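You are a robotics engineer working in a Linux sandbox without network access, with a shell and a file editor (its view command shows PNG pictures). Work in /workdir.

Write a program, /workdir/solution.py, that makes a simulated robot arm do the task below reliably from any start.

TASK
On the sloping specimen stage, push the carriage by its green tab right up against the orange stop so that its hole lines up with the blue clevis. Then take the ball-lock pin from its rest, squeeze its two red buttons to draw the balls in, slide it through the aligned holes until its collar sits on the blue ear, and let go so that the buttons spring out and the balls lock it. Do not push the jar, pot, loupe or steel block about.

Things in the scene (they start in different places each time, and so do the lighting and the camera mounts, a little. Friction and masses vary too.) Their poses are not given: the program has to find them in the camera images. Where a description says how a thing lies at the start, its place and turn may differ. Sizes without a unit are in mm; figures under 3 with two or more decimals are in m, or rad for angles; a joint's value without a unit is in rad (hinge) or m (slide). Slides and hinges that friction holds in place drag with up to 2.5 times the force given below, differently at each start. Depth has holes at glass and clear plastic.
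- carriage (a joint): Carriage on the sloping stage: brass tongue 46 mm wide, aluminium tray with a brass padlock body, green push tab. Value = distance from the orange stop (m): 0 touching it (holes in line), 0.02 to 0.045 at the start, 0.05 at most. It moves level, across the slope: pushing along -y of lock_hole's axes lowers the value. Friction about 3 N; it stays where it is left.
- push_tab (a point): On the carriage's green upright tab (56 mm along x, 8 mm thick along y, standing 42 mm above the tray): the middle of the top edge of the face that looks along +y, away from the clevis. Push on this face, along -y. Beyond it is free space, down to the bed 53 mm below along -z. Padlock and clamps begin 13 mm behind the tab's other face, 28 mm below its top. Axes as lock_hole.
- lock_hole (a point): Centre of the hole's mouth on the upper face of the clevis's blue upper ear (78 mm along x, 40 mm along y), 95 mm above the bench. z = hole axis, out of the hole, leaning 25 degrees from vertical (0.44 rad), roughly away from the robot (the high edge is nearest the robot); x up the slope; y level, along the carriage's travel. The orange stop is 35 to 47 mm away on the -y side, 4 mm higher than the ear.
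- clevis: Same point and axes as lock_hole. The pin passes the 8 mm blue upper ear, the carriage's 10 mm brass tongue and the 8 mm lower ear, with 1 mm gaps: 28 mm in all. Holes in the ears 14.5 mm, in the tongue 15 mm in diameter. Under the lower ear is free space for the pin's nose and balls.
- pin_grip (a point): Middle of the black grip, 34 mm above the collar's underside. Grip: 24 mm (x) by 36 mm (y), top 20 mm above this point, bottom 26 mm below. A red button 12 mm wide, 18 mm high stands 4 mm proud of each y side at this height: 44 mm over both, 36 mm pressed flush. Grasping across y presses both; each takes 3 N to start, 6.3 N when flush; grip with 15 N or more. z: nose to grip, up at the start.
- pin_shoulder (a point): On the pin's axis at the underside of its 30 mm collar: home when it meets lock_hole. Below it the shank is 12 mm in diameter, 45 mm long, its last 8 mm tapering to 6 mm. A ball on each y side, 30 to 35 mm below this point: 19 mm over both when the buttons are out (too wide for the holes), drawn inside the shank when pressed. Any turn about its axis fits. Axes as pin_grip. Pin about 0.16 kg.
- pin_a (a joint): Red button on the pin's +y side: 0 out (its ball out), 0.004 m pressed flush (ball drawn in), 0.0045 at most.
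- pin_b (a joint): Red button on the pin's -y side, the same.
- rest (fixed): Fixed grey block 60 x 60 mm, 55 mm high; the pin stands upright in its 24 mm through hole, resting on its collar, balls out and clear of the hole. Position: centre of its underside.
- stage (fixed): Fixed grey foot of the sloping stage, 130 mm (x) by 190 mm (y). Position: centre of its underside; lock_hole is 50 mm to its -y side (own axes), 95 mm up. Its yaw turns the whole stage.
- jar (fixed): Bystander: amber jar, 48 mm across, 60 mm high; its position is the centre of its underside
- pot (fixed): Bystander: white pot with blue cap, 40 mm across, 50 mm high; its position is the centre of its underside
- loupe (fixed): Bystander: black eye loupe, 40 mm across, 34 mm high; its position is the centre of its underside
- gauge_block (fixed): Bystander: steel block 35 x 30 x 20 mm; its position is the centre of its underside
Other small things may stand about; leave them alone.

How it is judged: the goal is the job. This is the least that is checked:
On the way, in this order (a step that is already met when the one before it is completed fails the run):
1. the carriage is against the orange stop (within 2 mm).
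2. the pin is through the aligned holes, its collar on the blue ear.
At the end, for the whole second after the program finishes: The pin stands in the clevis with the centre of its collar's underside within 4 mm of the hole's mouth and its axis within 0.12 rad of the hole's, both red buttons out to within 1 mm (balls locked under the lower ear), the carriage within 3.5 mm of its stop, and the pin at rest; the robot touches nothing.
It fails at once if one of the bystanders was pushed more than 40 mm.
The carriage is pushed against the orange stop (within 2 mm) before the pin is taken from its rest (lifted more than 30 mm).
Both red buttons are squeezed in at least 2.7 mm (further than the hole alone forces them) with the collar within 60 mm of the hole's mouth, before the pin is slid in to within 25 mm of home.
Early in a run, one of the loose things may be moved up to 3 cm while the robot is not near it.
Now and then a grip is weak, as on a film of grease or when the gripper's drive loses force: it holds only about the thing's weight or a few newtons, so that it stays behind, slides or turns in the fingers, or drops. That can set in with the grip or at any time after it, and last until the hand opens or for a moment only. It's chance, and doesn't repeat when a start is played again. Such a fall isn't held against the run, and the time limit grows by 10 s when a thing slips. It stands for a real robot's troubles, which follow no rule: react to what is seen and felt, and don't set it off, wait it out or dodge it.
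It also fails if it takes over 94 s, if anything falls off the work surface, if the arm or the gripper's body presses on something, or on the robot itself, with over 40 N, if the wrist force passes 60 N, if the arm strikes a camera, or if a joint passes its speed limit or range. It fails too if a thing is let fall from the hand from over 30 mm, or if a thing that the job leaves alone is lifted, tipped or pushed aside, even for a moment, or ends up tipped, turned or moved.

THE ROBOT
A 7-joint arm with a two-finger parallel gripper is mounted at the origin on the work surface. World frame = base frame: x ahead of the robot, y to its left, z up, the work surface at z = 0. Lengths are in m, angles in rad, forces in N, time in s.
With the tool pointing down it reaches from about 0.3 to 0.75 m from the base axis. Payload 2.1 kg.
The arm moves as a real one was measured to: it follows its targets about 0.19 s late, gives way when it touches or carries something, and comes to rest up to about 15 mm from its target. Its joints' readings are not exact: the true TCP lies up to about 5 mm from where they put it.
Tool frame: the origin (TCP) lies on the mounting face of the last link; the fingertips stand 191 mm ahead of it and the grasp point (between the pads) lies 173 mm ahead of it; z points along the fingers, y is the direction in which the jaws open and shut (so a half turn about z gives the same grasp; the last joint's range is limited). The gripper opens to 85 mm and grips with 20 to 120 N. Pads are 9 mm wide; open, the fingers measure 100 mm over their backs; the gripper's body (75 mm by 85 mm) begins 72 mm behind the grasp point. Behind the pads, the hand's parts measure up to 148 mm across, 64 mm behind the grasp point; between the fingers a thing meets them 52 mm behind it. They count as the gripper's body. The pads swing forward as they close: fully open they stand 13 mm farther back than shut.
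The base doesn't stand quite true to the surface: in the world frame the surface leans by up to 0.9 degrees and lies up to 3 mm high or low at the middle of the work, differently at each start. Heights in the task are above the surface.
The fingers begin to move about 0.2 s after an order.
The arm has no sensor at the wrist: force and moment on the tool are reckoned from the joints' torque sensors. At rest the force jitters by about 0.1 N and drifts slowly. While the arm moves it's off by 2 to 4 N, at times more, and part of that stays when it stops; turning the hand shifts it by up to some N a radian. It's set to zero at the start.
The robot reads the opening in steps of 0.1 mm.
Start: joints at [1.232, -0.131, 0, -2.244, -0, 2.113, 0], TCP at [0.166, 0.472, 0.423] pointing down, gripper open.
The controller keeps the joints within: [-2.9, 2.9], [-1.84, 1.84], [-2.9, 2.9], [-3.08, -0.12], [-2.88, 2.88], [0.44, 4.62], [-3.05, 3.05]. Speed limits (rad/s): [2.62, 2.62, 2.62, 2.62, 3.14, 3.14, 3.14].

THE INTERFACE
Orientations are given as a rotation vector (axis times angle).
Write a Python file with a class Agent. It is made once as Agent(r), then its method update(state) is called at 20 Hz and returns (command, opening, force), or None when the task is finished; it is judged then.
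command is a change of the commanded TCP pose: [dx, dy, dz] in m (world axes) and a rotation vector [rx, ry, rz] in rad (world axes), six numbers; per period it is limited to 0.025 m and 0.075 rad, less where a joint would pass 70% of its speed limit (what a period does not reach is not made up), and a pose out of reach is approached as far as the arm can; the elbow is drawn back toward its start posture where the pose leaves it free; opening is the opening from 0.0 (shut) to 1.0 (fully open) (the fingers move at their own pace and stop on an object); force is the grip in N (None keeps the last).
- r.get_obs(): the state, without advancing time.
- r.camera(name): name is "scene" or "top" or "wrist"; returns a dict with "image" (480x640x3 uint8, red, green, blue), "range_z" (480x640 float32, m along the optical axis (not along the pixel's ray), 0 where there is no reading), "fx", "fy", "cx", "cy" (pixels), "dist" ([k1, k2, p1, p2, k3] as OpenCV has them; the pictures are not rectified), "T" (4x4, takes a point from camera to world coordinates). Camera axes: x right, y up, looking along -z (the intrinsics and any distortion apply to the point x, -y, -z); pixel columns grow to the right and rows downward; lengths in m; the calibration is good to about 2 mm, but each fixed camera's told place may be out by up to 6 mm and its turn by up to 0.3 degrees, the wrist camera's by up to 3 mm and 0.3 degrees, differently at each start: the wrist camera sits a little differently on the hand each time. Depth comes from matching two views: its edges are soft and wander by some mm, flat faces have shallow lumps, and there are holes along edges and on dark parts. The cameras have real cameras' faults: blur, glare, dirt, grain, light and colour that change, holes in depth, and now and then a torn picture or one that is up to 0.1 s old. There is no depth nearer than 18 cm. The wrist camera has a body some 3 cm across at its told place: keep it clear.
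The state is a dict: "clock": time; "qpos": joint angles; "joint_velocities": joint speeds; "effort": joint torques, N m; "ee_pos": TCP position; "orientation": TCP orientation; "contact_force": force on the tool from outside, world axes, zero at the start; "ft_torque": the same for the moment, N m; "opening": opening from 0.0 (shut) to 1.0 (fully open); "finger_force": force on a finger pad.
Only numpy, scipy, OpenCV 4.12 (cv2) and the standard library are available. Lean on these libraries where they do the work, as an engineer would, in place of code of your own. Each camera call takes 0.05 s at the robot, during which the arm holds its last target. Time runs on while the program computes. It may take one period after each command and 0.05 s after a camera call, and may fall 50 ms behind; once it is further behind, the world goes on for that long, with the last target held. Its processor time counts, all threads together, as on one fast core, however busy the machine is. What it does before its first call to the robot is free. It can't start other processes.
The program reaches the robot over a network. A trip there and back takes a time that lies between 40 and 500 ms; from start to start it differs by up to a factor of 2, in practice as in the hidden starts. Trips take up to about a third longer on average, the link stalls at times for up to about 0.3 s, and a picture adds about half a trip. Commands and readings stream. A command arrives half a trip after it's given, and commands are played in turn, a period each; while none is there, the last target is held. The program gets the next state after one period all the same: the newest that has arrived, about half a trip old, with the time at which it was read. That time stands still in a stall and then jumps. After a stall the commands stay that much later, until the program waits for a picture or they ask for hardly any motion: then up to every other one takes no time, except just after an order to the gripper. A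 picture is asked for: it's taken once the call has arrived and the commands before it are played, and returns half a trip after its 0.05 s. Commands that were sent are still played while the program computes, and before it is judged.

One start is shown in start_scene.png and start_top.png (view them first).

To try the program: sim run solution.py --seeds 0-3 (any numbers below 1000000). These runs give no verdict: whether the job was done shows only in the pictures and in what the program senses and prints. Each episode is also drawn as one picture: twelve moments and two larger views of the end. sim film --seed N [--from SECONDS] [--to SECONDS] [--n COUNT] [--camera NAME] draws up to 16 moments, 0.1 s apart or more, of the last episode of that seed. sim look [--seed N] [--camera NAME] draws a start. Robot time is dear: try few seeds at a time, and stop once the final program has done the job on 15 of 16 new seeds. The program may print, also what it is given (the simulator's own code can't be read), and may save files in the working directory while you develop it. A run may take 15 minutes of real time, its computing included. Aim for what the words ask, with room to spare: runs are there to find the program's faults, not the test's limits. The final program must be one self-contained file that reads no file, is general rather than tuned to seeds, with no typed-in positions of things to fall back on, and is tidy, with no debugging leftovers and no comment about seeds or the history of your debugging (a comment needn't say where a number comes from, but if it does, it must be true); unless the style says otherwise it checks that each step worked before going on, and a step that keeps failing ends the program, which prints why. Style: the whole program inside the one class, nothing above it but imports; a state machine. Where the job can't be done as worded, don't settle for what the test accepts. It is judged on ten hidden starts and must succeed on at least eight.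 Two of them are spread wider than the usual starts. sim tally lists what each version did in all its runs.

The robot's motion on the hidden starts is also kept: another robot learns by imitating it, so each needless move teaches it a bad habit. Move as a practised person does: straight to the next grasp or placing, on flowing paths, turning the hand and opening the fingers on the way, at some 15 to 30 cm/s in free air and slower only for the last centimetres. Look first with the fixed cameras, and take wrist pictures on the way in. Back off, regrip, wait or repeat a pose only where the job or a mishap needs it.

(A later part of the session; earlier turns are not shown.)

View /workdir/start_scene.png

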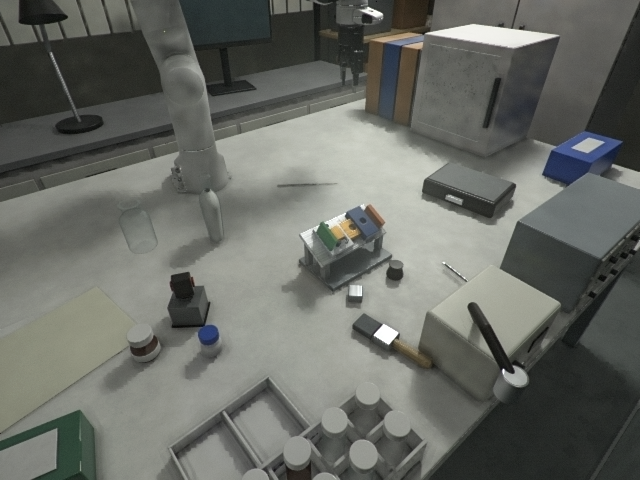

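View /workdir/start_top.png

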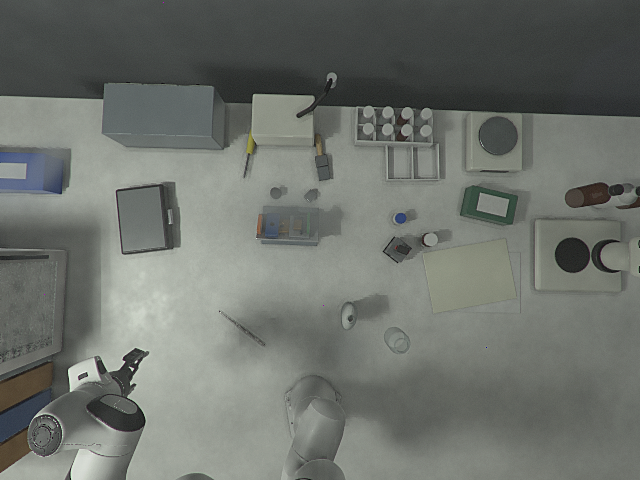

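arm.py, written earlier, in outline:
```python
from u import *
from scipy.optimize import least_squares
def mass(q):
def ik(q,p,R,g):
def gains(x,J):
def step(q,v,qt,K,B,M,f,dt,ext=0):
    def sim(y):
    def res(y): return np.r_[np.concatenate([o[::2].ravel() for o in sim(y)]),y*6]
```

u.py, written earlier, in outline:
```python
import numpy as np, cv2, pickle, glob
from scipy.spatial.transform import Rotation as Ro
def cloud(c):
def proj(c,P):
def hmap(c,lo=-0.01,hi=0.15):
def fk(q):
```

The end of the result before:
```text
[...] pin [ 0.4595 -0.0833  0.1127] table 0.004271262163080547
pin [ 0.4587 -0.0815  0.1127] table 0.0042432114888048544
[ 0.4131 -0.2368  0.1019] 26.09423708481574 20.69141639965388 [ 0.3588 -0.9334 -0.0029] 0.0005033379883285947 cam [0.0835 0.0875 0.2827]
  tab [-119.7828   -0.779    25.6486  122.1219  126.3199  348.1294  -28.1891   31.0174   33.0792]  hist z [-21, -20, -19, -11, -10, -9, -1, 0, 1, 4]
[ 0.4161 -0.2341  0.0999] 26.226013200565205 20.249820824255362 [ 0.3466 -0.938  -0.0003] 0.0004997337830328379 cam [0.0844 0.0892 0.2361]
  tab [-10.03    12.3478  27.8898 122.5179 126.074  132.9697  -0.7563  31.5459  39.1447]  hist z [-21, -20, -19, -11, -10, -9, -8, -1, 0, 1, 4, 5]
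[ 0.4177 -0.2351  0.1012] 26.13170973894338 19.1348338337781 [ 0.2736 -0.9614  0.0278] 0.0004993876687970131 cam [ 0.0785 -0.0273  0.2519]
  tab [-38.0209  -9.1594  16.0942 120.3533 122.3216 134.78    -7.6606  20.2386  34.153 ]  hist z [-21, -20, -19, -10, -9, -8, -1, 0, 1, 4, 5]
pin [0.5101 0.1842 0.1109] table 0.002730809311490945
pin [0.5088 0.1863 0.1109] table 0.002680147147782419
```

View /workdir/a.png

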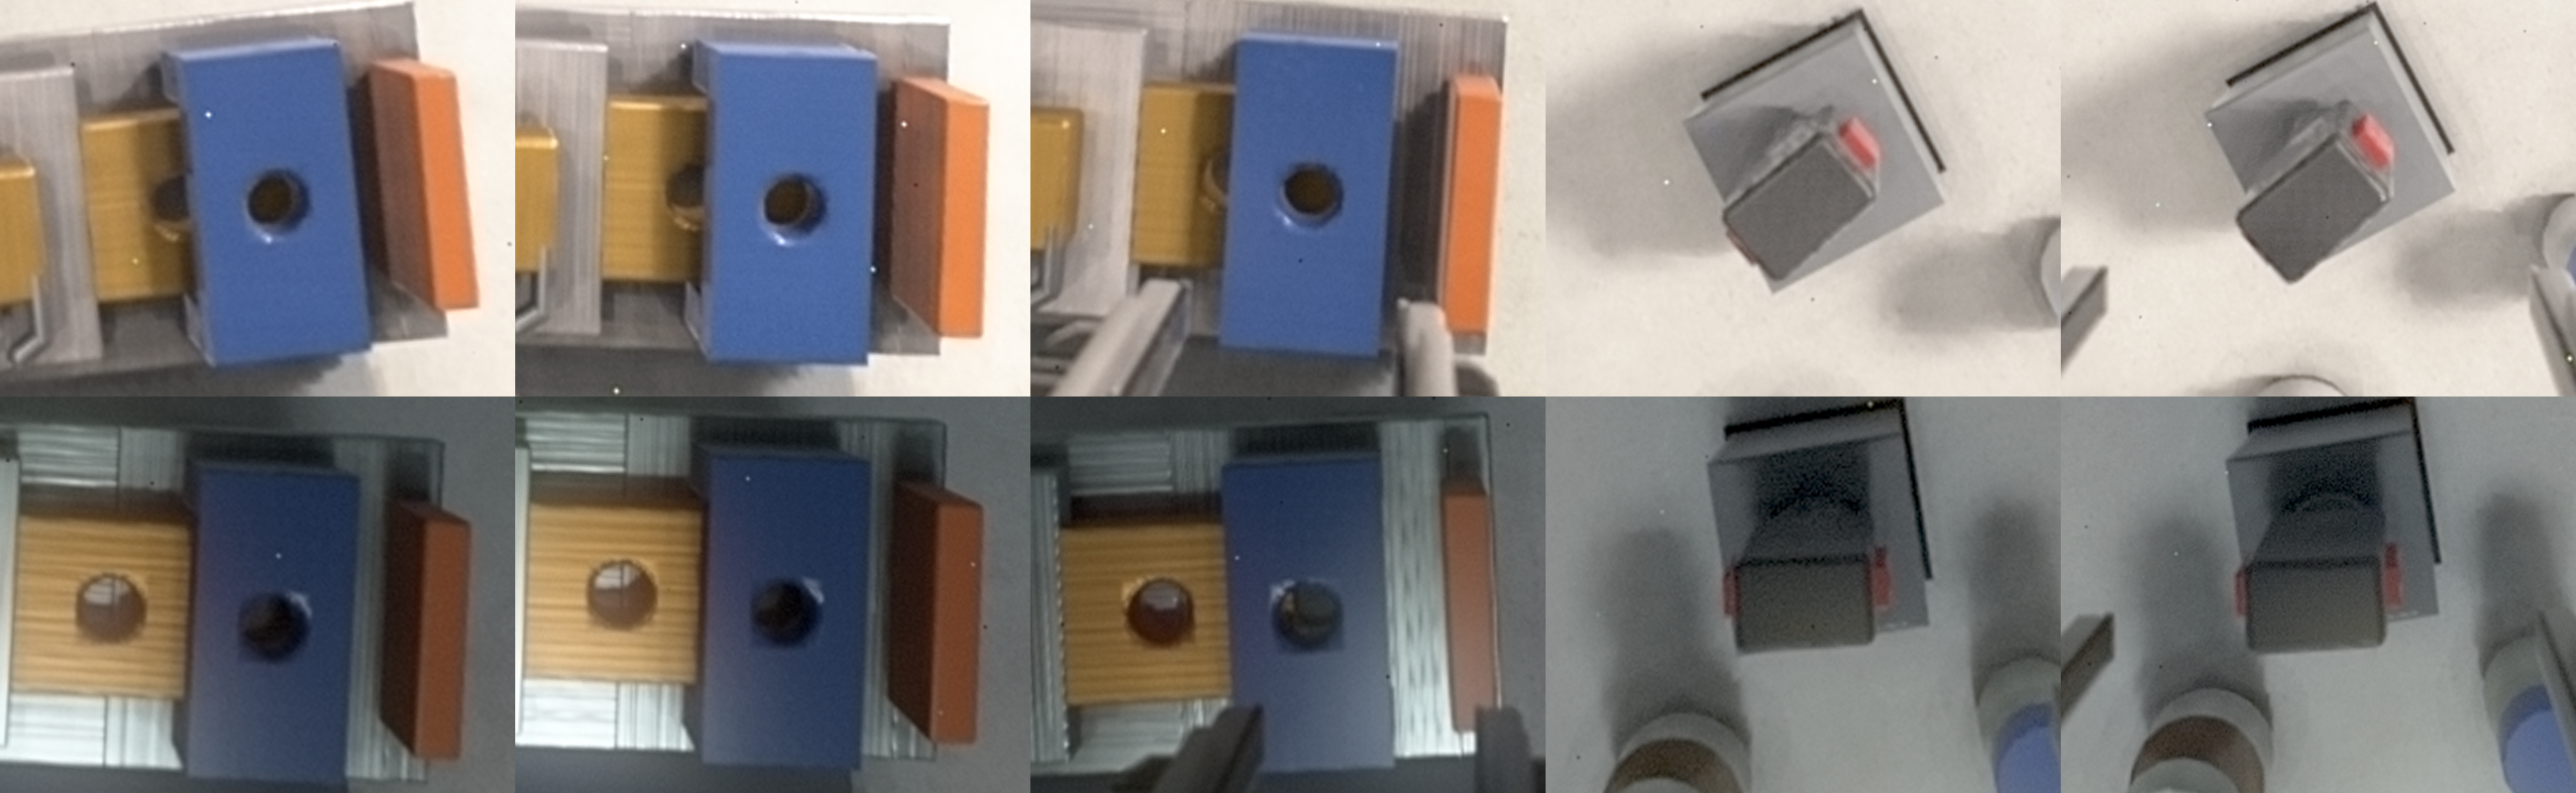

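```bash
cd /workdir; cat > tune.py <<'E'
from arm import *
from multiprocessing import Pool
XF=np.load('arm.npy')
KQ=np.array([40,30,50,25,35,25,10.]);KX=np.repeat([430,16.],3);BQ=np.array([4,6,5,5,3,2,1.]);BX=np.repeat([37,2.],3);FR=np.array([.5,.8,.5,.8,.85,.7,.3])
def ss(t): t=np.clip(t,0,1);return t*t*(3-2*t)
def trial(a):
    (kp,ki,ff,lam,eps,lp,vf),seed=a;rng=np.random.default_rng(seed)
    x=XF.copy();x[18:25]*=rng.uniform(.75,1.3,7)
    if seed%2: x[:18]=np.r_[KQ,430,16,BQ,37,2]
    yaw=rng.uniform(-.4,.4);hole=np.array([rng.uniform(.42,.58),rng.uniform(-.3,.3),.095])
    z=np.array([np.cos(yaw)*.4226,np.sin(yaw)*.4226,.9063]);y=np.array([np.sin(yaw),-np.cos(yaw),0]);R=np.c_[-np.cross(y,z),y,-z];L=.252
    if seed%4>1: z=np.array([0,0,1.]);R=np.c_[np.cross(y,-z),y,-z];L=.173
    side=rng.choice([-1,1])*.2;cor=rng.normal(0,.002,3)
    ref=lambda t:hole+z*.045+(y*side+[0,0,.03])*(1-ss(t/1.3))+cor*ss((t-1.9)/.5)-z*.09*ss((t-1.9)/2.2)
    q=Q0
    for i in range(20):q=ik(q,ref(0)+z*L,R,.3)
    qt=q.copy();v=np.zeros(7);nd=rng.integers(5,8);S=[q]*(nd);I=np.zeros(6);off=np.zeros(6);E=[];C=[];qd=np.zeros(7)
    for k in range(90):
        t=k*.05;qm=S[-nd];p,Rm,J=fk(qm);w=p+Rm[:,2]*L
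        lag=.3+.12*(1-vf)
        e=np.r_[ref(t-lag)-w,Ro.from_matrix(R@Rm.T).as_rotvec()];vr=np.r_[(ref(t+.05)-ref(t))/.05,0,0,0]
        sp=max(np.linalg.norm(vr),np.linalg.norm(ref(t-lag+.05)-ref(t-lag))/.05);g=1/(1+(sp/.07)**4)
        e*=g;e[:3]-=np.cross(e[3:],Rm[:,2]*L)
        I+=ki*.05*e
        Jp=np.linalg.pinv(J);K=np.diag(KQ)+J.T@(KX[:,None]*J);B=np.diag(BQ)+J.T@(BX[:,None]*J)
        qd=Jp@vr
        tau=ff*FR*np.tanh((qd+lam*Jp@e)/eps)+J[2]*2.4
        off+=lp*(J@np.linalg.solve(K,tau)+kp*e-off)
        u=off+I+vf*J@np.linalg.solve(K,B@qd);C.append(u[:3]+np.cross(u[3:],Rm[:,2]*L))
        qt=ik(qt,ref(t)+z*L+u[:3],Ro.from_rotvec(u[3:]).as_matrix()@R,.03)
        p,Rm,J=fk(q);K,B=gains(x,J);M=mass(q)+x[25]*np.eye(7)
        for _ in range(2):q,v=step(q,v,qt,K,B,M,x[18:25],.025,-2.4*J[2]-(1.5*J[2] if L>.2 else 0))
        S.append(q);p,Rm,J=fk(q);d=p+Rm[:,2]*L-hole-cor;E.append([np.linalg.norm(d-z*(d@z)),d@z,np.linalg.norm(Rm[:,2]+z)])
    E=np.array(E);m=(E[:,1]<.003)&(E[:,1]>-.01)
    return E[m,0].max()*1e3,E[-25:,0].max()*1e3,abs(E[-1,1]+.045-0)*1e3,E[m,2].max(),np.abs(np.diff(np.array(C)[45:],2,axis=0)).mean()*1e3
if __name__=='__main__':
  with Pool(4) as P:
    for par in [(0,0,0,0,.02,.4,0),(.5,1.5,0,0,.02,.4,0),(0,0,.9,0,.02,.4,1),(.3,1.2,.9,0,.02,.4,1),(.3,1.2,.9,0,.02,.4,0),(.3,1.,.9,2,.02,.4,1),(0,1.,.9,2,.02,.4,1),(0,1.,.9,2,.04,.4,1),(0,1.,.9,1,.01,.4,1),(0,1.,.9,1,.02,.4,1),(0,1.,.9,1,.02,.25,1),(0,.6,.9,1,.02,.4,1),(0,1.5,.9,1,.02,.4,1),(.2,1.,.9,1,.02,.4,.6),(.2,1.,.7,1,.02,.4,.6)]:
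        r=np.array(P.map(trial,[(par,s) for s in range(32)]));print(par,r.mean(0).round(3),r.max(0).round(3))
E
time OMP_NUM_THREADS=1 python3 tune.py
```

```text
multiprocessing.pool.RemoteTraceback: 
"""
Traceback (most recent call last):
  File "/workdir/tune.py", line 35, in trial
    return E[m,0].max()*1e3,E[-25:,0].max()*1e3,abs(E[-1,1]+.045-0)*1e3,E[m,2].max(),np.abs(np.diff(np.array(C)[45:],2,axis=0)).mean()*1e3
           ~~~~~~~~~~^^
ValueError: zero-size array to reduction operation maximum which has no identity
"""

The above exception was the direct cause of the following exception:

Traceback (most recent call last):
  File "/workdir/tune.py", line 39, in <module>
    r=np.array(P.map(trial,[(par,s) for s in range(32)]));print(par,r.mean(0).round(3),r.max(0).round(3))
               ~~~~~^^^^^^^^^^^^^^^^^^^^^^^^^^^^^^^^^^^^
ValueError: zero-size array to reduction operation maximum which has no identity

real	0m1.267s
user	0m3.949s
sys	0m0.078s
```

```bash
cd /workdir; sed -i 's/^    q=Q0$/    q=Q0.copy();q[0]=np.arctan2(ref(0)[1],ref(0)[0]);q[6]=q[0]-yaw/' tune.py; time OMP_NUM_THREADS=1 python3 tune.py 2>&1 | tail -20
```

```text
  File "/workdir/tune.py", line 35, in trial
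    return E[m,0].max()*1e3,E[-25:,0].max()*1e3,abs(E[-1,1]+.045-0)*1e3,E[m,2].max(),np.abs(np.diff(np.array(C)[45:],2,axis=0)).mean()*1e3
           ~~~~~~~~~~^^
    return umr_maximum(a, axis, None, out, keepdims, initial, where)
ValueError: zero-size array to reduction operation maximum which has no identity
"""

The above exception was the direct cause of the following exception:

Traceback (most recent call last):
  File "/workdir/tune.py", line 39, in <module>
    r=np.array(P.map(trial,[(par,s) for s in range(32)]));print(par,r.mean(0).round(3),r.max(0).round(3))
               ~~~~~^^^^^^^^^^^^^^^^^^^^^^^^^^^^^^^^^^^^
ValueError: zero-size array to reduction operation maximum which has no identity

real	0m1.211s
user	0m3.867s
sys	0m0.052s
```

```bash
cd /workdir; sed 's/^    E=np.array(E);m=/    print(seed,np.array(E)[::15].ravel().round(3),q);E=np.array(E);m=/' tune.py > t2.py; python3 -c "
import t2
for s in range(32): t2.trial(((0,0,0,0,.02,.4,0),s))" 2>&1 | tail -22
```

```text
           ~~~~~~~~~~^^
    return umr_maximum(a, axis, None, out, keepdims, initial, where)
ValueError: zero-size array to reduction operation maximum which has no identity
0 [ 0.636  0.434  1.94   1.133 -0.31   1.818  0.841 -0.319  1.96   0.583  0.136  1.746  1.136  0.552  1.165  0.67   0.406  1.969] [-554.6014 -139.6973 -473.6902  140.4214  410.4862 -202.433  -283.5174]
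1 [ 0.132 -0.281  1.418  0.289  0.775  1.718  0.14   0.164  0.592  0.083 -0.259  0.376  0.115 -0.132  0.305  0.021 -0.12   0.303] [ 18.3779 -11.9538  31.445   48.8111  68.9612  33.0632  18.5212]
2 [ 0.201  0.077  0.     0.105  0.059  0.025  0.002  0.047  0.021  0.002  0.044  0.017  0.003  0.01   0.013  0.002 -0.031  0.017] [ 0.26    0.16   -0.0571 -2.4874  0.      2.6314  0.5641]
3 [ 0.201  0.076  0.     0.096  0.062  0.02   0.005  0.049  0.019  0.003  0.046  0.016  0.002  0.009  0.017  0.002 -0.033  0.017] [-0.3665  0.4139 -0.0417 -2.0818  0.0152  2.4806 -0.1374]
4 [ 0.329  0.149  1.73   0.812 -0.188  1.697  0.149  0.03   0.165  0.037  0.077  0.147  0.014  0.004  0.051  0.072 -0.035  0.139] [-116.7344   -0.6538  -15.0714   48.7002   -6.5639   -4.6466   19.2959]
5 [ 0.202  0.068  0.003  0.105  0.062  0.049  0.009  0.044  0.012  0.007  0.042  0.007  0.001  0.008  0.022  0.005 -0.034  0.033] [0.4679 2.0023 0.1475 7.3019 0.28   0.6641 0.9844]
6 [ 0.2    0.077  0.     0.1    0.06   0.023  0.003  0.047  0.027  0.002  0.045  0.024  0.003  0.009  0.022  0.003 -0.032  0.023] [-0.4433  0.393   0.0386 -2.1176  0.      2.4943 -0.2752]
7 [ 0.2    0.077  0.     0.099  0.06   0.024  0.003  0.046  0.027  0.002  0.044  0.023  0.004  0.01   0.021  0.004 -0.031  0.023] [-0.0789  0.3272  0.043  -2.2227 -0.0004  2.532  -0.2962]
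8 [ 0.202  0.069  0.     0.104  0.056  0.026  0.007  0.042  0.028  0.007  0.04   0.026  0.006  0.005  0.027  0.006 -0.037  0.027] [-0.0928  0.258   0.0528 -2.0625 -0.0028  1.8627  0.0531]
9 [ 0.199  0.066  0.001  0.104  0.054  0.031  0.006  0.04   0.033  0.006  0.039  0.031  0.005  0.006  0.028  0.004 -0.035  0.024] [ 0.0089  0.1945 -0.0064 -2.1381 -0.151   1.8922 -0.2699]
10 [ 0.2    0.075  0.     0.1    0.058  0.02   0.005  0.045  0.023  0.002  0.042  0.021  0.002  0.009  0.019  0.002 -0.033  0.02 ] [ 0.5612  0.3482 -0.0468 -2.1878  0.0013  2.524   0.2457]
11 [ 0.201  0.075  0.     0.1    0.064  0.015  0.007  0.047  0.018  0.007  0.045  0.017  0.004  0.01   0.02   0.004 -0.032  0.021] [ 0.0809  0.3885  0.0482 -2.118  -0.0181  2.4876  0.4312]
12 [ 0.197  0.071  0.     0.104  0.055  0.015  0.002  0.039  0.02   0.003  0.04   0.018  0.005  0.003  0.017  0.005 -0.038  0.018] [ 0.1544  0.676   0.1231 -1.4201  0.1456  1.7033  0.5315]
13 [ 0.2    0.071  0.001  0.107  0.054  0.016  0.006  0.038  0.016  0.006  0.04   0.016  0.006  0.004  0.021  0.005 -0.037  0.023] [ 0.2373  0.732   0.1417 -1.3299  0.191   1.709   0.7002]
14 [ 0.201  0.069  0.     0.101  0.053  0.022  0.003  0.039  0.02   0.003  0.039  0.019  0.001  0.01   0.015  0.002 -0.032  0.02 ] [ 0.0135  0.1952  0.0716 -2.4077  0.      2.5871 -0.0952]
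15 [ 0.198  0.076  0.     0.103  0.058  0.016  0.003  0.046  0.02   0.003  0.044  0.017  0.003  0.01   0.016  0.002 -0.032  0.016] [ 0.5537  0.3839 -0.0286 -2.1298  0.      2.5017  0.6603]
16 [ 0.2    0.074  0.001  0.102  0.061  0.022  0.004  0.046  0.024  0.005  0.042  0.021  0.006  0.004  0.021  0.006 -0.037  0.021] [ 0.3971  0.328  -0.0183 -1.9714  0.0614  1.8473  0.0791]
17 [ 0.812 -0.363  0.849  0.442  0.119  1.543  1.243  0.2    1.57   0.291  0.13   0.107  0.062  0.141  0.331  0.028 -0.052  0.106] [ -90.626    61.3305   13.7654  111.7111   -4.879   -61.8004 -214.5915]
```

```bash
cd /workdir; sed -i 's/rng.uniform(.42,.58),rng.uniform(-.3,.3)/rng.uniform(.40,.52),rng.uniform(-.25,.25)/; s/side=rng.choice(\[-1,1\])\*.2/side=np.sign(hole[1])*.2/' tune.py; time OMP_NUM_THREADS=1 python3 tune.py 2>&1 | tail -20
```

```text
(0, 0, 0, 0, 0.02, 0.4, 0) [3.827 3.987 2.187 0.02  0.   ] [7.236 7.614 3.785 0.027 0.   ]
(0.5, 1.5, 0, 0, 0.02, 0.4, 0) [2.452 2.127 1.277 0.008 0.016] [6.484 5.053 2.223 0.022 0.035]
(0, 0, 0.9, 0, 0.02, 0.4, 1) [2.06  2.675 1.285 0.009 0.044] [4.916 5.86  3.612 0.018 0.062]
(0.3, 1.2, 0.9, 0, 0.02, 0.4, 1) [1.56  1.497 1.687 0.004 0.047] [3.818 3.243 3.13  0.011 0.066]
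(0.3, 1.2, 0.9, 0, 0.02, 0.4, 0) [1.941 1.843 2.008 0.004 0.038] [4.186 4.196 4.552 0.014 0.05 ]
(0.3, 1.0, 0.9, 2, 0.02, 0.4, 1) [1.067 1.139 1.52  0.003 0.051] [2.264 2.282 2.819 0.008 0.071]
(0, 1.0, 0.9, 2, 0.02, 0.4, 1) [1.314 1.332 1.715 0.003 0.048] [3.495 2.78  3.085 0.01  0.069]
(0, 1.0, 0.9, 2, 0.04, 0.4, 1) [1.837 1.727 1.833 0.004 0.042] [4.083 3.368 3.529 0.012 0.057]
(0, 1.0, 0.9, 1, 0.01, 0.4, 1) [1.353 1.452 1.677 0.003 0.053] [3.496 2.865 2.818 0.01  0.075]
(0, 1.0, 0.9, 1, 0.02, 0.4, 1) [1.513 1.57  1.732 0.004 0.046] [4.18  3.385 3.21  0.011 0.066]
(0, 1.0, 0.9, 1, 0.02, 0.25, 1) [1.617 1.647 1.722 0.004 0.038] [4.407 3.594 2.97  0.012 0.051]
(0, 0.6, 0.9, 1, 0.02, 0.4, 1) [1.489 1.645 1.201 0.004 0.045] [3.638 3.531 2.341 0.011 0.062]
(0, 1.5, 0.9, 1, 0.02, 0.4, 1) [1.633 1.535 1.998 0.004 0.048] [4.58  3.362 3.448 0.013 0.07 ]
(0.2, 1.0, 0.9, 1, 0.02, 0.4, 0.6) [1.362 1.366 1.691 0.003 0.042] [2.75  2.383 3.623 0.01  0.056]
(0.2, 1.0, 0.7, 1, 0.02, 0.4, 0.6) [1.607 1.487 1.61  0.004 0.034] [3.676 3.494 3.434 0.013 0.044]

real	0m14.359s
user	0m55.534s
sys	0m0.100s
```

```bash
cd /workdir; python3 - <<'E'
s=open('tune.py').read()
i=s.index("for par in [");j=s.index("]:\n",i)
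s=s[:i]+"for par in [(kp,ki,ff,lam,.015,.5,vf) for kp in (.3,.6) for ki in (.5,1.) for ff in (.8,1.) for lam in (2,4) for vf in (.7,1)"+s[j:]
open('tune.py','w').write(s)
E
time OMP_NUM_THREADS=1 python3 tune.py 2>&1 | tail -32
```

```text
(0.3, 0.5, 0.8, 2, 0.015, 0.5, 0.7) [0.978 1.175 1.038 0.004 0.045] [2.733 2.381 2.282 0.01  0.07 ]
(0.3, 0.5, 0.8, 2, 0.015, 0.5, 1) [1.057 1.182 1.039 0.005 0.049] [2.487 2.692 1.902 0.009 0.075]
(0.3, 0.5, 0.8, 4, 0.015, 0.5, 0.7) [0.934 1.002 0.941 0.004 0.049] [2.472 2.055 2.017 0.009 0.081]
(0.3, 0.5, 0.8, 4, 0.015, 0.5, 1) [1.02  0.992 1.003 0.004 0.054] [2.245 2.512 1.824 0.009 0.086]
(0.3, 0.5, 1.0, 2, 0.015, 0.5, 0.7) [1.08  1.193 1.081 0.003 0.063] [2.53  2.657 2.218 0.007 0.095]
(0.3, 0.5, 1.0, 2, 0.015, 0.5, 1) [1.106 1.229 1.004 0.003 0.066] [2.303 2.794 1.903 0.007 0.099]
(0.3, 0.5, 1.0, 4, 0.015, 0.5, 0.7) [1.055 1.102 1.003 0.003 0.078] [2.187 2.293 1.907 0.007 0.133]
(0.3, 0.5, 1.0, 4, 0.015, 0.5, 1) [1.121 1.097 0.945 0.003 0.083] [2.07  2.533 1.749 0.007 0.127]
(0.3, 1.0, 0.8, 2, 0.015, 0.5, 0.7) [1.021 1.094 1.475 0.003 0.048] [2.664 2.063 2.942 0.009 0.066]
(0.3, 1.0, 0.8, 2, 0.015, 0.5, 1) [1.016 1.067 1.496 0.003 0.053] [2.357 2.239 2.697 0.009 0.075]
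(0.3, 1.0, 0.8, 4, 0.015, 0.5, 0.7) [0.907 0.968 1.309 0.003 0.053] [2.338 1.833 2.327 0.009 0.071]
(0.3, 1.0, 0.8, 4, 0.015, 0.5, 1) [0.973 0.935 1.367 0.003 0.06 ] [2.156 2.121 2.342 0.008 0.081]
(0.3, 1.0, 1.0, 2, 0.015, 0.5, 0.7) [1.022 1.106 1.534 0.002 0.063] [2.077 2.246 3.015 0.006 0.085]
(0.3, 1.0, 1.0, 2, 0.015, 0.5, 1) [1.04  1.117 1.358 0.002 0.067] [1.883 2.287 2.638 0.006 0.094]
(0.3, 1.0, 1.0, 4, 0.015, 0.5, 0.7) [1.024 1.005 1.343 0.002 0.077] [1.842 1.903 2.206 0.006 0.103]
(0.3, 1.0, 1.0, 4, 0.015, 0.5, 1) [1.076 1.023 1.173 0.002 0.084] [1.787 2.087 2.39  0.006 0.106]
(0.6, 0.5, 0.8, 2, 0.015, 0.5, 0.7) [0.981 1.102 0.972 0.004 0.053] [2.232 2.272 1.966 0.008 0.074]
(0.6, 0.5, 0.8, 2, 0.015, 0.5, 1) [1.061 1.089 0.965 0.004 0.057] [2.041 2.398 1.705 0.008 0.079]
(0.6, 0.5, 0.8, 4, 0.015, 0.5, 0.7) [1.099 1.143 0.834 0.004 0.06 ] [2.197 1.996 1.758 0.008 0.09 ]
(0.6, 0.5, 0.8, 4, 0.015, 0.5, 1) [1.206 1.165 0.818 0.004 0.066] [1.979 2.357 1.468 0.007 0.098]
(0.6, 0.5, 1.0, 2, 0.015, 0.5, 0.7) [1.103 1.155 1.006 0.003 0.071] [2.064 2.309 1.81  0.007 0.1  ]
(0.6, 0.5, 1.0, 2, 0.015, 0.5, 1) [1.153 1.148 0.896 0.003 0.076] [1.99  2.284 1.537 0.007 0.104]
(0.6, 0.5, 1.0, 4, 0.015, 0.5, 0.7) [1.28  1.309 0.807 0.003 0.092] [1.916 2.15  1.685 0.007 0.147]
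(0.6, 0.5, 1.0, 4, 0.015, 0.5, 1) [1.383 1.368 0.728 0.003 0.099] [2.399 2.406 1.458 0.006 0.15 ]
(0.6, 1.0, 0.8, 2, 0.015, 0.5, 0.7) [0.93  1.076 1.251 0.003 0.056] [2.504 1.868 2.28  0.007 0.076]
(0.6, 1.0, 0.8, 2, 0.015, 0.5, 1) [1.019 1.037 1.283 0.003 0.062] [1.799 2.029 2.196 0.006 0.082]
(0.6, 1.0, 0.8, 4, 0.015, 0.5, 0.7) [1.097 1.144 1.039 0.003 0.066] [2.368 1.858 1.854 0.007 0.087]
(0.6, 1.0, 0.8, 4, 0.015, 0.5, 1) [1.236 1.201 1.089 0.003 0.074] [2.091 2.16  1.74  0.006 0.096]
(0.6, 1.0, 1.0, 2, 0.015, 0.5, 0.7) [1.066 1.109 1.318 0.002 0.073] [1.889 2.011 2.209 0.005 0.097]
(0.6, 1.0, 1.0, 2, 0.015, 0.5, 1) [1.158 1.137 1.082 0.002 0.078] [2.042 1.96  2.2   0.006 0.103]
(0.6, 1.0, 1.0, 4, 0.015, 0.5, 0.7) [1.32  1.359 1.018 0.003 0.093] [2.053 2.185 1.88  0.006 0.126]
(0.6, 1.0, 1.0, 4, 0.015, 0.5, 1) [1.473 1.462 0.872 0.003 0.102] [2.44  2.615 1.84  0.006 0.133]

real	0m30.587s
user	1m59.635s
sys	0m0.114s
```

```bash
cd /workdir; cat > solution.py <<'E'
from collections import deque

import cv2
import numpy as np
from scipy.spatial.transform import Rotation


class Agent:
    """Pushes the carriage to its stop, then locks it with the ball-lock pin."""

    DT = 0.05
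    START = (1.232, -0.131, 0.0, -2.244, 0.0, 2.113, 0.0)
    LINKS = ((0, .333, 0), (0, 0, -1), (0, .316, 1), (.0825, 0, 1),
             (-.0825, .384, -1), (0, 0, 1), (.088, 0, 1))
    FLANGE = 0.107
    JOINT_K = np.diag([40., 30, 50, 25, 35, 25, 10])
    JOINT_B = np.diag([4., 6, 5, 5, 3, 2, 1])
    TOOL_K = np.diag([430.] * 3 + [16.] * 3)
    TOOL_B = np.diag([37.] * 3 + [2.] * 3)
    FRICTION = np.array([.5, .8, .5, .8, .85, .7, .3])
    SAG_FORCE = 2.4

    GRASP = 0.173
    STROKE = 0.085
    GRIP_FORCE = 70.0
    LEAN = 0.24

    SLOPE = np.radians(25)
    TAB_Y = 0.086
    TAB_Z = 0.033
    COLLAR = 0.034
    NOSE = 0.079

    def __init__(self, r):
        cv2.setNumThreads(1)
        self.robot = r
        self.obs = None
        self.state = self.survey
        self.steps = None
        self.tries = {}
        self.rays = {}
        self.opening = self.STROKE

        flange, _ = self.kinematics(self.START)
        self.target = flange
        self.base = flange @ self.pose((0, 0, self.GRASP))
        self.goal = self.base
        self.moves = []
        self.tick = 0
        self.trail = deque([self.base] * 13, maxlen=13)
        self.point = np.zeros(3)
        self.press = np.zeros(3)
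        self.weight = 0.0
        self.stiff = np.eye(6)
        self.integral = np.zeros(6)
        self.offset = np.zeros(6)
        self.error = np.zeros(6)
        self.clock = -1.0

    def update(self, state):
        self.obs = state
        while self.state is not None:
            if self.steps is None:
                self.steps = self.state()
            try:
                next(self.steps)
                return self.servo(), self.opening / self.STROKE, self.GRIP_FORCE
            except StopIteration as result:
                self.state, self.steps = result.value, None
        return None

    def retry(self, state, why, limit=3):
        self.tries[why] = self.tries.get(why, 0) + 1
        if self.tries[why] > limit:
            print(f"Giving up: {why}.")
            return None
        print(f"Trying again: {why}.")
        return state

    # ------------------------------------------------------------------ states

    def survey(self):
        yield
        cloud = self.cloud(self.picture("top"), 1)
        self.fit_bench(cloud)
        self.hole, self.pin = self.find_stage_and_pin(cloud)
        if self.hole is None or self.pin is None:
            return self.retry(self.survey, "stage or pin not found")
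        return self.view_stage

    def view_stage(self):
        self.opening = 0.0
        self.point = np.array([0, 0, 0.018])
        view = self.hand_on(self.hole, (0, 0.135, 0.115))
        self.move(view, 0.23)
        yield from self.arrive(0.05)
        pic = self.picture("wrist")
        hole = self.fit_hole(pic)
        if hole is None:
            return self.retry(self.survey, "clevis not seen")
        self.hole = hole
        self.travel = self.fit_carriage(pic, True)
        return self.push

    def push(self):
        x, y, z = self.hole[:3, :3].T
        contact = self.TAB_Y + 0.0075
        self.move(self.hand_on(self.hole, (0, contact + self.travel + 0.014, self.TAB_Z)), 0.13)
        yield from self.follow(0.15)
        self.move(self.hand_on(self.hole, (0, contact, self.TAB_Z)), 0.04)
        self.give_way(y)
        seen = deque(maxlen=6)
        for i in range(80):
            self.press = -y * np.clip((i - 6) * 0.55, 0, 14)
            yield
            if self.obs["clock"] > self.clock:
                seen.append(self.local(self.hole, self.work_point())[1])
            if not self.moves and np.ptp(seen) < 0.0006 and i > 28:
                break
        pic = self.picture("wrist")
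        self.hole = self.fit_hole(pic)
        self.travel = self.fit_carriage(pic, False)
        print("travel", self.travel, seen[-1])
        self.move(self.hand_on(self.hole, (0, contact + 0.008, self.TAB_Z)), 0.03)
        for i in range(5):
            self.press = -y * 14 * (4 - i) / 5
            yield
        self.move(self.hand_on(self.hole, (0, contact + 0.008, self.TAB_Z + 0.075)), 0.16)
        yield from self.follow(0.25)
        self.stiff = np.eye(6)
        return self.view_pin

    def view_pin(self):
        self.point = np.zeros(3)
        self.move(self.hand_on(self.pin, (0, 0, 0.095)), 0.22)
        self.opening = 0.07
        yield from self.arrive(0.03)
        pin = self.fit_standing_pin(self.picture("wrist"))
        if pin is None:
            return self.retry(self.view_pin, "pin not seen")
        self.pin = pin
        return self.grasp

    def grasp(self):
        self.move(self.hand_on(self.pin, (0, 0, 0)), 0.1)
        yield from self.follow(0.0)
        for _ in range(30):
            if np.linalg.norm(self.hand()[:3, 3] - self.pin[:3, 3]) < 0.005:
                break
            yield
        self.opening = 0.0
        for _ in range(30):
            yield
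            if self.obs["finger_force"] > 15 and self.gap() < 0.038:
                break
        held = np.linalg.inv(self.hand()) @ self.pin
        pitch = np.arctan2(held[0, 2], -held[2, 2])
        self.held = self.pose(held[:3, 3] * (1, 0, 1), (0, np.pi - pitch, 0))
        return self.carry

    def carry(self):
        self.weight = 1.6
        self.point = self.held[:3] @ (0, 0, -self.NOSE, 1)
        self.move(self.pose((0, 0, 0.15)) @ self.goal, 0.17)
        yield from self.follow(0.4)
        self.move(self.pose((0, 0, 0.03)) @ self.pin_over(self.hole, 0.035), 0.2)
        yield from self.follow(0.45)
        self.move(self.pin_over(self.hole, 0.035), 0.06)
        yield from self.arrive(0.012)
        pic = self.picture("wrist")
        self.hole = self.fit_hole(pic)
        self.held = self.fit_held(pic)
        return self.insert

    def insert(self):
        z = self.hole[:3, 2]
        self.point = self.held[:3] @ (0, 0, -self.NOSE, 1)
        self.move(self.pin_over(self.hole, 0.035), 0.02)
        self.move(self.pin_over(self.hole, -0.045), 0.04)
        seen = deque(maxlen=6)
        for i in range(90):
            yield
            depth = -self.local(self.hole, self.work_point())[2]
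            if self.obs["clock"] > self.clock:
                seen.append(depth)
            if depth > 0.008:
                self.stiff = np.zeros((6, 6))
            if depth > 0.025:
                self.press = -z * min(np.linalg.norm(self.press) + 0.7, 7)
            if not self.moves and np.ptp(seen) < 0.0006:
                break
        print("depth", depth)
        self.picture("wrist")
        return self.release

    def release(self):
        self.opening = 0.065
        for _ in range(30):
            self.press *= 0.75
            yield
            if self.gap() > 0.05:
                break
        self.weight = 0.0
        self.press = np.zeros(3)
        self.stiff = np.eye(6)
        self.move(self.pose(self.hole[:3, 2] * 0.085) @ self.goal, 0.14)
        yield from self.arrive(0.03)
        self.picture("wrist")
        return None

    # ------------------------------------------------------------------ motion

    @staticmethod
    def pose(position=(0, 0, 0), rotvec=(0, 0, 0)):
        result = np.eye(4)
        result[:3, :3] = cv2.Rodrigues(np.array(rotvec, float))[0]
        result[:3, 3] = position
        return result

    @staticmethod
    def local(frame, points):
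        return (points - frame[:3, 3]) @ frame[:3, :3]

    @staticmethod
    def change(a, b):
        turn = Rotation.from_matrix(b[:3, :3] @ a[:3, :3].T).as_rotvec()
        return np.r_[b[:3, 3] - a[:3, 3], turn]

    def changed(self, a, change):
        result = self.pose(rotvec=change[3:]) @ a
        result[:3, 3] = a[:3, 3] + change[:3]
        return result

    def kinematics(self, joints):
        frame, axes, origins = np.eye(4), [], []
        for (a, d, twist), angle in zip(self.LINKS, joints):
            frame = frame @ self.pose((a, 0, 0), (twist * np.pi / 2, 0, 0)) @ self.pose((0, 0, d), (0, 0, angle))
            axes.append(frame[:3, 2])
            origins.append(frame[:3, 3])
        frame = frame @ self.pose((0, 0, self.FLANGE))
        return frame, np.hstack([np.cross(axes, frame[:3, 3] - origins), axes]).T

    def hand(self):
        return self.pose(self.obs["ee_pos"], self.obs["orientation"]) @ self.pose((0, 0, self.GRASP))

    def work_point(self):
        return self.hand()[:3] @ np.r_[self.point, 1]

    def gap(self):
        return self.obs["opening"] * self.STROKE

    def hand_on(self, frame, position):
        return frame @ self.pose(position, (0, np.pi + self.LEAN, 0))

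    def pin_over(self, frame, height):
        return frame @ self.pose((0, 0, height + self.NOSE)) @ np.linalg.inv(self.held)

    def move(self, goal, speed):
        change = self.change(self.goal, goal)
        duration = max(np.linalg.norm(change[:3]) / speed, np.linalg.norm(change[3:]) / 0.8, 0.4)
        self.moves.append((self.tick, duration / self.DT, change))
        self.goal = goal

    def follow(self, early):
        while any(start + length - self.tick > early / self.DT for start, length, _ in self.moves):
            yield

    def speed(self):
        twist = self.kinematics(self.obs["qpos"])[1] @ self.obs["joint_velocities"]
        return np.linalg.norm(twist[:3] + np.cross(twist[3:], self.hand()[:3, 2] * 0.25))

    def arrive(self, speed):
        yield from self.follow(0.0)
        for _ in range(20):
            if self.speed() < 3 * speed:
                break
            yield

    def give_way(self, axis):
        self.stiff = np.eye(6)
        self.stiff[:3, :3] -= np.outer(axis, axis)

    def reference(self):
        self.tick += 1
        while self.moves and self.tick >= sum(self.moves[0][:2]):
            self.base = self.changed(self.base, self.moves.pop(0)[2])
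        result = self.base
        for start, length, change in self.moves:
            t = min((self.tick - start) / length, 1.0)
            result = self.changed(result, change * t * t * (3 - 2 * t))
        return result

    def servo(self):
        ref = self.reference()
        velocity = self.change(self.trail[-1], ref) / self.DT
        self.trail.append(ref)
        hand = self.hand()
        point = np.r_[self.point, 1]
        lever = hand[:3] @ point - self.obs["ee_pos"]

        if self.obs["clock"] > self.clock:
            self.clock = self.obs["clock"]
            path = np.array(self.trail)[:, :3] @ point
            here = hand[:3] @ point
            i = int(np.argmin(np.linalg.norm(path[:8] - here, axis=1)))
            error = np.r_[path[i] - here, self.change(hand, self.trail[i])[3:]]
            speed = np.linalg.norm(np.diff(path[4:], axis=0), axis=1).max() / self.DT
            slow = 1 / (1 + (speed / 0.09) ** 4)
            error = slow * self.stiff @ np.clip(error, [-.01] * 3 + [-.04] * 3, [.01] * 3 + [.04] * 3)
            error[:3] -= np.cross(error[3:], lever)
            self.error = error
            self.integral += self.DT * (0.8 * error - (1 - slow) * self.integral)

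        _, jac = self.kinematics(self.obs["qpos"])
        inverse = np.linalg.pinv(jac)
        comply = jac @ np.linalg.inv(self.JOINT_K + jac.T @ self.TOOL_K @ jac)
        velocity[:3] -= np.cross(velocity[3:], ref[:3, 2] * self.GRASP)
        rates = inverse @ velocity
        force = self.press + (0, 0, self.weight)
        torque = (0.85 * self.FRICTION * np.tanh((rates + 3 * inverse @ self.error) / 0.015)
                  + jac.T @ np.r_[force + (0, 0, self.SAG_FORCE), np.cross(lever, force)])
        self.offset += 0.5 * (comply @ torque + 0.35 * self.error - self.offset)
        lead = 0.8 * comply @ (self.JOINT_B + jac.T @ self.TOOL_B @ jac) @ rates
        wanted = self.changed(ref @ self.pose((0, 0, -self.GRASP)), self.offset + self.integral + lead)

        command = self.change(self.target, wanted)
        command /= max(1, np.linalg.norm(command[:3]) / 0.024, np.linalg.norm(command[3:]) / 0.072,
                       np.abs(inverse @ command).max() / 0.08)
        self.target = self.changed(self.target, command)
        return command

    # -------------------------------------------------------------- perception

    def picture(self, name):
        pic = self.robot.camera(name)
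        self.obs = self.robot.get_obs()
        self.trail.extend([self.trail[-1]] * 4)
        pic["name"] = name
        pic["K"] = np.array([[pic["fx"], 0, pic["cx"]], [0, pic["fy"], pic["cy"]], [0, 0, 1]])
        pic["view"] = pic["T"] @ np.diag([1., -1, -1, 1])
        if name == "wrist":
            if "mount" not in self.rays:
                self.rays["mount"] = np.linalg.inv(self.hand()) @ pic["view"]
        return pic

    def cloud(self, pic, step):
        key = pic["name"], step
        if key not in self.rays:
            pixels = np.mgrid[0:640:step, 0:480:step].T.reshape(-1, 1, 2).astype(np.float32)
            rays = cv2.undistortPoints(pixels, pic["K"], np.array(pic["dist"]))
            self.rays[key] = cv2.convertPointsToHomogeneous(rays)[:, 0]
        depth = pic["range_z"][::step, ::step].ravel()
        points = (self.rays[key] * depth[:, None])[depth > 0]
        return points @ pic["view"][:3, :3].T + pic["view"][:3, 3]

    def project(self, pic, frame, points):
        view = np.linalg.inv(pic["view"]) @ frame
        points = np.asarray(points, float) @ view[:3, :3].T + view[:3, 3]
        return cv2.projectPoints(points, np.zeros(3), np.zeros(3), pic["K"], np.array(pic["dist"]))[0][:, 0]

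    def fit_bench(self, cloud):
        points = cloud[(np.hypot(cloud[:, 0], cloud[:, 1]) < 0.75) & (cloud[:, 0] > 0.25)][::7]
        design = np.c_[points[:, :2], np.ones(len(points))]
        plane = np.zeros(3)
        for band in (0.025, 0.01, 0.005):
            near = np.abs(points[:, 2] - design @ plane) < band
            plane = np.linalg.lstsq(design[near], points[near, 2], rcond=None)[0]
        self.bench = self.pose((0, 0, plane[2]), (plane[1], -plane[0], 0))

    def blobs(self, points, cell=0.004):
        index = ((points[:, :2] - points[:, :2].min(0)) / cell).astype(int) + 2
        grid = np.zeros(index.max(0) + 3, np.uint8)
        grid[tuple(index.T)] = 1
        count, labels = cv2.connectedComponents(cv2.dilate(grid, np.ones((2, 2))))
        labels = labels[tuple(index.T)]
        return [points[labels == k] for k in range(1, count)]

    def upright(self, position, heading):
        """Frame on the bench whose x points against the heading."""
        return self.bench @ self.pose(position, (0, 0, heading + np.pi))

    def find_stage_and_pin(self, cloud):
        points = self.local(self.bench, cloud)
        points = points[(np.hypot(points[:, 0], points[:, 1]) < 0.8) & (points[:, 0] > 0.15)]
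        stages, pins = [], []
        for blob in self.blobs(points[points[:, 2] > 0.045]):
            if len(blob) < 500:
                continue
            top = blob[blob[:, 2] > 0.06]
            if len(top) < 400:
                continue
            middle = top[:, :2].mean(0)
            along = np.linalg.eigh(np.cov(top[:, :2].T))[1][:, 1]
            down = np.array([-along[1], along[0]])
            slope = np.polyfit((top[:, :2] - middle) @ down, top[:, 2], 1)[0]
            down *= -np.sign(slope)
            frame = self.upright((*middle, 0), np.arctan2(down[1], down[0]))
            low, high = np.percentile(self.local(frame, top @ self.bench[:3, :3].T + self.bench[:3, 3]), (2, 98), axis=0)
            size, centre = high - low, (high + low) / 2
            misfit = abs(size[0] - 0.075) + abs(size[1] - 0.195) + abs(high[2] - 0.12)
            hole = frame @ self.pose((centre[0] - 0.008, centre[1] - 0.05, 0.095), (0, -self.SLOPE, 0))
            stages.append((misfit, hole))
        for blob in self.blobs(points[points[:, 2] > 0.085]):
            if not 25 < len(blob) < 400:
                continue
            middle = blob[:, :2].mean(0)
            radius = np.linalg.norm(points[:, :2] - middle, axis=1)
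            rings = [points[(radius > a) & (radius < b), 2] for a, b in ((0, .01), (.022, .029), (.045, .06))]
            if min(map(len, rings)) == 0:
                continue
            misfit = np.abs([np.median(ring) for ring in rings] - np.array([0.109, 0.055, 0])).sum()
            across = np.linalg.eigh(np.cov(blob[:, :2].T))[1][:, 0]
            across *= np.sign(across @ middle)
            pins.append((misfit, self.upright((*middle, 0.089), np.arctan2(across[1], across[0]))))
        best = [min(found, key=lambda f: f[0], default=(1, None)) for found in (stages, pins)]
        print("misfit", [b[0] for b in best])
        return [frame if misfit < 0.04 else None for misfit, frame in best]

    @staticmethod
    def line(a, b, count):
        a, b = np.array(a, float), np.array(b, float)
        points = a + np.linspace(0.12, 0.88, count)[:, None] * (b - a)
        return np.c_[points, np.tile((b - a) / np.linalg.norm(b - a), (count, 1))]

    @staticmethod
    def arc(radius, z, angles):
        c, s = np.cos(angles), np.sin(angles)
        return np.c_[radius * c, radius * s, np.full_like(c, z), -s, c, 0 * c]

    def rectangle(self, x, y0, y1, z, spacing):
        corners = np.array([(-x, y0, z), (x, y0, z), (x, y1, z), (-x, y1, z)])
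        return np.vstack([self.line(a, b, max(2, int(np.linalg.norm(b - a) / spacing)))
                          for a, b in zip(corners, np.roll(corners, 1, 0))])

    def fit_edges(self, pic, frame, edges, spans):
        """Moves a frame within +-spans (x, y, z, rx, ry, rz) so its edges meet the picture's."""
        if "log" not in pic:
            image = cv2.medianBlur(pic["image"], 3).astype(np.float32)
            pic["log"] = cv2.GaussianBlur(np.log(image + 12), (0, 0), 0.8)
        spans = np.array(spans, float)
        free = np.flatnonzero(spans)
        side = {1: 41, 2: 31, 3: 17, 4: 11}[len(free)]
        grid = np.stack(np.meshgrid(*[np.linspace(-1, 1, side)] * len(free)), -1).reshape(-1, len(free)).astype(np.float32)
        for scale in (1, 3 / side, 1 / side):
            steps = np.eye(6)[free] * spans * scale
            pixels = self.project(pic, frame, edges[:, :3])
            tangent = self.project(pic, frame, edges[:, :3] + 1e-4 * edges[:, 3:]) - pixels
            tangent /= np.linalg.norm(tangent, axis=1, keepdims=True)
            normal = tangent[:, ::-1] * (1, -1)
            shifts = np.array([((self.project(pic, frame @ self.pose(s[:3] / 100, s[3:] / 100), edges[:, :3]) - pixels) * normal).sum(1) * 100
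                               for s in steps], np.float32)
            reach = int(np.abs(shifts).sum(0).max()) + 8
            offsets = np.arange(-reach, reach + 0.1, 0.25)
            lines = pixels[:, None] + offsets[:, None] * normal[:, None]
            profile = sum(cv2.remap(pic["log"], (lines + k * tangent[:, None]).astype(np.float32), None,
                                    cv2.INTER_LINEAR, borderMode=cv2.BORDER_REPLICATE) for k in (-2, 0, 2)) / 3
            slope = np.linalg.norm(np.roll(profile, 2, 1) - np.roll(profile, -2, 1), axis=2)
            slope[:, :2] = slope[:, -2:] = 0
            strength = slope / (slope + 0.15)
            blur = max(1.0, np.abs(shifts).max() * 4 / side)
            strength = cv2.GaussianBlur(strength, (2 * int(2 * blur) + 1, 1), blur)
            columns = (grid @ shifts * 4 + 4 * reach + 0.5).astype(np.int32)
            scores = strength.ravel()[columns + np.arange(len(edges), dtype=np.int32) * len(offsets)].mean(1)
            best = grid[scores.argmax()] @ steps
            frame = frame @ self.pose(best[:3], best[3:])
        pic.setdefault("fits", []).append((frame, edges, scores.max()))
        return frame, scores.max()

    def fit_hole(self, pic):
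        cloud = self.cloud(pic, 2)
        edges = np.vstack([self.rectangle(0.039, -0.02, 0.02, 0, 0.004),
                           self.arc(0.00725, 0, np.linspace(0, 2 * np.pi, 24, endpoint=False))])
        hole = self.hole
        for spans in ((0.014, 0.014, 0, 0, 0, 0.09), (0.002, 0.002, 0, 0, 0, 0.02)):
            points = self.local(hole, cloud)
            face = points[(np.abs(points) < (0.03, 0.012, 0.015)).all(1)]
            if len(face) < 30:
                return None
            hole, score = self.fit_edges(pic, hole @ self.pose((0, 0, np.median(face[:, 2]))), edges, spans)
            y = hole[:3, 1] @ self.bench[:3, :3]
            hole = self.upright(self.local(self.bench, hole[:3, 3]), np.arctan2(y[0], -y[1])) @ self.pose(rotvec=(0, -self.SLOPE, 0))
        print("hole", hole[:3, 3], score)
        return hole

    def fit_carriage(self, pic, far):
        travel = 0.0
        if far:
            points = self.local(self.hole, self.cloud(pic, 2))
            top = points[(np.abs(points - (0, 0.11, self.TAB_Z)) < (0.03, 0.045, 0.004)).all(1)]
            travel = np.median(top[:, 1]) + 0.004 - self.TAB_Y
        edges = self.rectangle(0.028, self.TAB_Y - 0.008, self.TAB_Y, self.TAB_Z, 0.003)
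        frame, score = self.fit_edges(pic, self.hole @ self.pose((0, travel, 0)), edges, (0, 0.005, 0, 0, 0, 0))
        print("carriage", travel, self.local(self.hole, frame[:3, 3]), score)
        return self.local(self.hole, frame[:3, 3])[1]

    def fit_standing_pin(self, pic):
        points = self.local(self.pin, self.cloud(pic, 2))
        near = points[(np.abs(points - (0, 0, 0.02)) < (0.04, 0.04, 0.012)).all(1)]
        if len(near) < 60:
            return None
        height = np.percentile(near[:, 2], 65)
        top = near[np.abs(near[:, 2] - height) < 0.003]
        middle, size, angle = cv2.minAreaRect(top[:, :2].astype(np.float32))
        turn = (np.radians(angle + 90 * (size[0] > size[1])) + np.pi / 2) % np.pi - np.pi / 2
        pin = self.pin @ self.pose((*middle, np.median(top[:, 2]) - 0.02), (0, 0, turn))
        fine, score = self.fit_edges(pic, pin, self.rectangle(0.012, -0.018, 0.018, 0.02, 0.002), (0.004, 0.004, 0, 0, 0, 0.2))
        print("pin", middle, size, turn, height, self.change(pin, fine), score)
        return fine

    def pin_edges(self, eye):
        bearing = np.arctan2(eye[1], eye[0])
        side = np.array([-np.sin(bearing), np.cos(bearing), 0])
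        z = np.array([0, 0, 1.0])
        parts = [self.rectangle(0.012, -0.018, 0.018, 0.02, 0.004),
                 self.arc(0.015, -self.COLLAR, bearing + np.linspace(-0.7, 0.7, 10)),
                 self.arc(0.003, -self.NOSE, bearing + np.linspace(-1, 1, 6))]
        for s in (-1, 1):
            parts += [self.line((0.012, s * 0.018, 0.02), (0.012, s * 0.018, -0.026), 6),
                      self.line(s * 0.006 * side - 0.058 * z, s * 0.006 * side - 0.071 * z, 5),
                      self.line(s * 0.006 * side - 0.071 * z, s * 0.003 * side - self.NOSE * z, 4)]
        return np.vstack(parts)

    def fit_held(self, pic):
        hand = pic["view"] @ np.linalg.inv(self.rays["mount"])
        pin = hand @ self.held
        edges = self.pin_edges(self.local(pin, pic["view"][:3, 3]))
        fine, score = self.fit_edges(pic, pin, edges, (0.003, 0.005, 0, 0, 0.04, 0))
        print("held", np.linalg.inv(pin) @ fine[:, 3], self.change(pin, fine), score)
        return np.linalg.inv(hand) @ fine
E
cat > devtail.py <<'E'


import pickle, os, sys
np.set_printoptions(precision=4, suppress=True, linewidth=150)
Base = Agent
class Agent(Base):
    def __init__(s, r):
        super().__init__(r); s.LOG = []; s.PICS = []; s.last = None; s.TAG = '%s_%d' % (TAG, os.getpid()); print('log', s.TAG)
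    def picture(s, name):
        p = super().picture(name)
        s.PICS.append((s.state.__name__, p, s.obs, {k: np.copy(v) for k, v in vars(s).items() if k in ('hole', 'pin', 'held', 'bench', 'rest', 'travel') and v is not None}))
        return p
    def update(s, st):
        try:
            c = super().update(st)
        except Exception:
            import traceback; print(traceback.format_exc()); c = None
        n = s.state.__name__ if s.state else None
        if n != s.last: print('%.2f' % s.obs['clock'], n); s.last = n
        if c is not None:
            c = hook(s, c)
            s.LOG.append(dict(st=s.obs, ref=s.trail[-1], target=s.target, point=s.point, state=n, press=s.press.copy(), op=c[1], hole=getattr(s, 'hole', None), wp=s.work_point()))
        if c is None or len(s.LOG) % 100 == 0:
            with open('/workdir/d/%s.pk' % s.TAG, 'wb') as f:
                pickle.dump((s.LOG, [(a, {k: v for k, v in p.items() if k != 'log'}, o, d) for a, p, o, d in s.PICS]), f)
        return c
def hook(s, c): return c
E
cat > go.sh <<'E'
#!/bin/bash
# go.sh tag seeds [extra file]
(cat solution.py devtail.py; echo "TAG='$1'"; [ -n "$3" ] && cat $3) > dev.py
sim run dev.py --seeds $2 2>&1 | tee d/$1.txt
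E
chmod +x go.sh
cat > t0.py <<'E'
from u import *
from solution import Agent
class R:
    def camera(s,n):return dict(s.o[n])
    def get_obs(s):return s.o['st']
for f in sorted(glob.glob('d/p0*')):
    r=R();r.o=pickle.load(open(f,'rb'));a=Agent(r)
    for n in ('top','scene'):
        c=a.cloud(a.picture(n),1);a.fit_bench(c);h,p=a.find_stage_and_pin(c)
        print(n,[None if x is None else (x[:3,3],x[:3,1]) for x in (h,p)])
        if n=='top':a.hole,a.pin=h,p
E
python3 t0.py
```

```text
misfit [np.float64(0.02340404510992143), np.float64(0.005799116026682171)]
top [(array([ 0.4556, -0.1304,  0.0899]), array([ 0.0527, -0.9986,  0.001 ])), (array([0.562 , 0.0459, 0.0851]), array([-0.2733, -0.9619, -0.0029]))]
misfit [np.float64(0.017626556273040245), np.float64(0.0410934757066461)]
scene [(array([ 0.4586, -0.128 ,  0.0866]), array([ 0.0494, -0.9988,  0.0002])), None]
misfit [np.float64(0.019455356739467355), np.float64(0.0037712630527586633)]
top [(array([0.4726, 0.2912, 0.1044]), array([-0.3775, -0.926 , -0.0082])), (array([ 0.4639, -0.0765,  0.0951]), array([ 0.5938, -0.8046, -0.0075]))]
misfit [np.float64(0.019325987373033718), np.float64(0.035845053954561834)]
scene [(array([0.4719, 0.2839, 0.1111]), array([-0.3691, -0.9294, -0.0076])), (array([ 0.4672, -0.0874,  0.1012]), array([ 0.6021, -0.7983, -0.0122]))]
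misfit [np.float64(0.02087704024173377), np.float64(0.003761295104537604)]
top [(array([0.496 , 0.2992, 0.1022]), array([-0.2938, -0.9558, -0.0108])), (array([ 0.5114, -0.1359,  0.092 ]), array([-0.5317, -0.8469, -0.011 ]))]
misfit [np.float64(0.01348374229827741), np.float64(0.030111802292873843)]
scene [(array([0.4909, 0.2979, 0.0977]), array([-0.2803, -0.9598, -0.0141])), (array([ 0.5078, -0.1382,  0.0855]), array([-0.5824, -0.8128, -0.0126]))]
misfit [np.float64(0.024395599447579838), np.float64(0.004442064029986566)]
top [(array([ 0.4114, -0.2153,  0.0955]), array([ 0.309 , -0.951 , -0.0073])), (array([0.5032, 0.1966, 0.0894]), array([ 0.1439, -0.9896, -0.005 ]))]
misfit [np.float64(0.015358007984187128), np.float64(0.051148795153400255)]
scene [(array([ 0.4199, -0.2273,  0.0935]), array([ 0.3187, -0.9479, -0.0053])), None]
misfit [np.float64(0.021623798811725214), np.float64(0.00852681709350625)]
top [(array([0.4376, 0.3187, 0.0889]), array([-0.3225, -0.9465,  0.0071])), (array([ 0.4465, -0.248 ,  0.085 ]), array([-0.0086, -1.    ,  0.0039]))]
misfit [np.float64(0.014408656893932836), np.float64(0.04046467455333355)]
scene [(array([0.435 , 0.3166, 0.1016]), array([-0.273 , -0.962 ,  0.0064])), None]
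misfit [np.float64(0.024321350756558835), np.float64(0.006075004436538682)]
top [(array([ 0.5743, -0.1541,  0.0892]), array([-0.1864, -0.9824, -0.0114])), (array([0.5348, 0.196 , 0.0876]), array([-0.6751, -0.7377, -0.0072]))]
misfit [np.float64(0.01927386844136575), np.float64(0.03972946559855573)]
scene [(array([ 0.5751, -0.1612,  0.0949]), array([-0.1131, -0.9935, -0.009 ])), (array([0.5424, 0.1862, 0.0923]), array([-0.211 , -0.9774, -0.0086]))]
```

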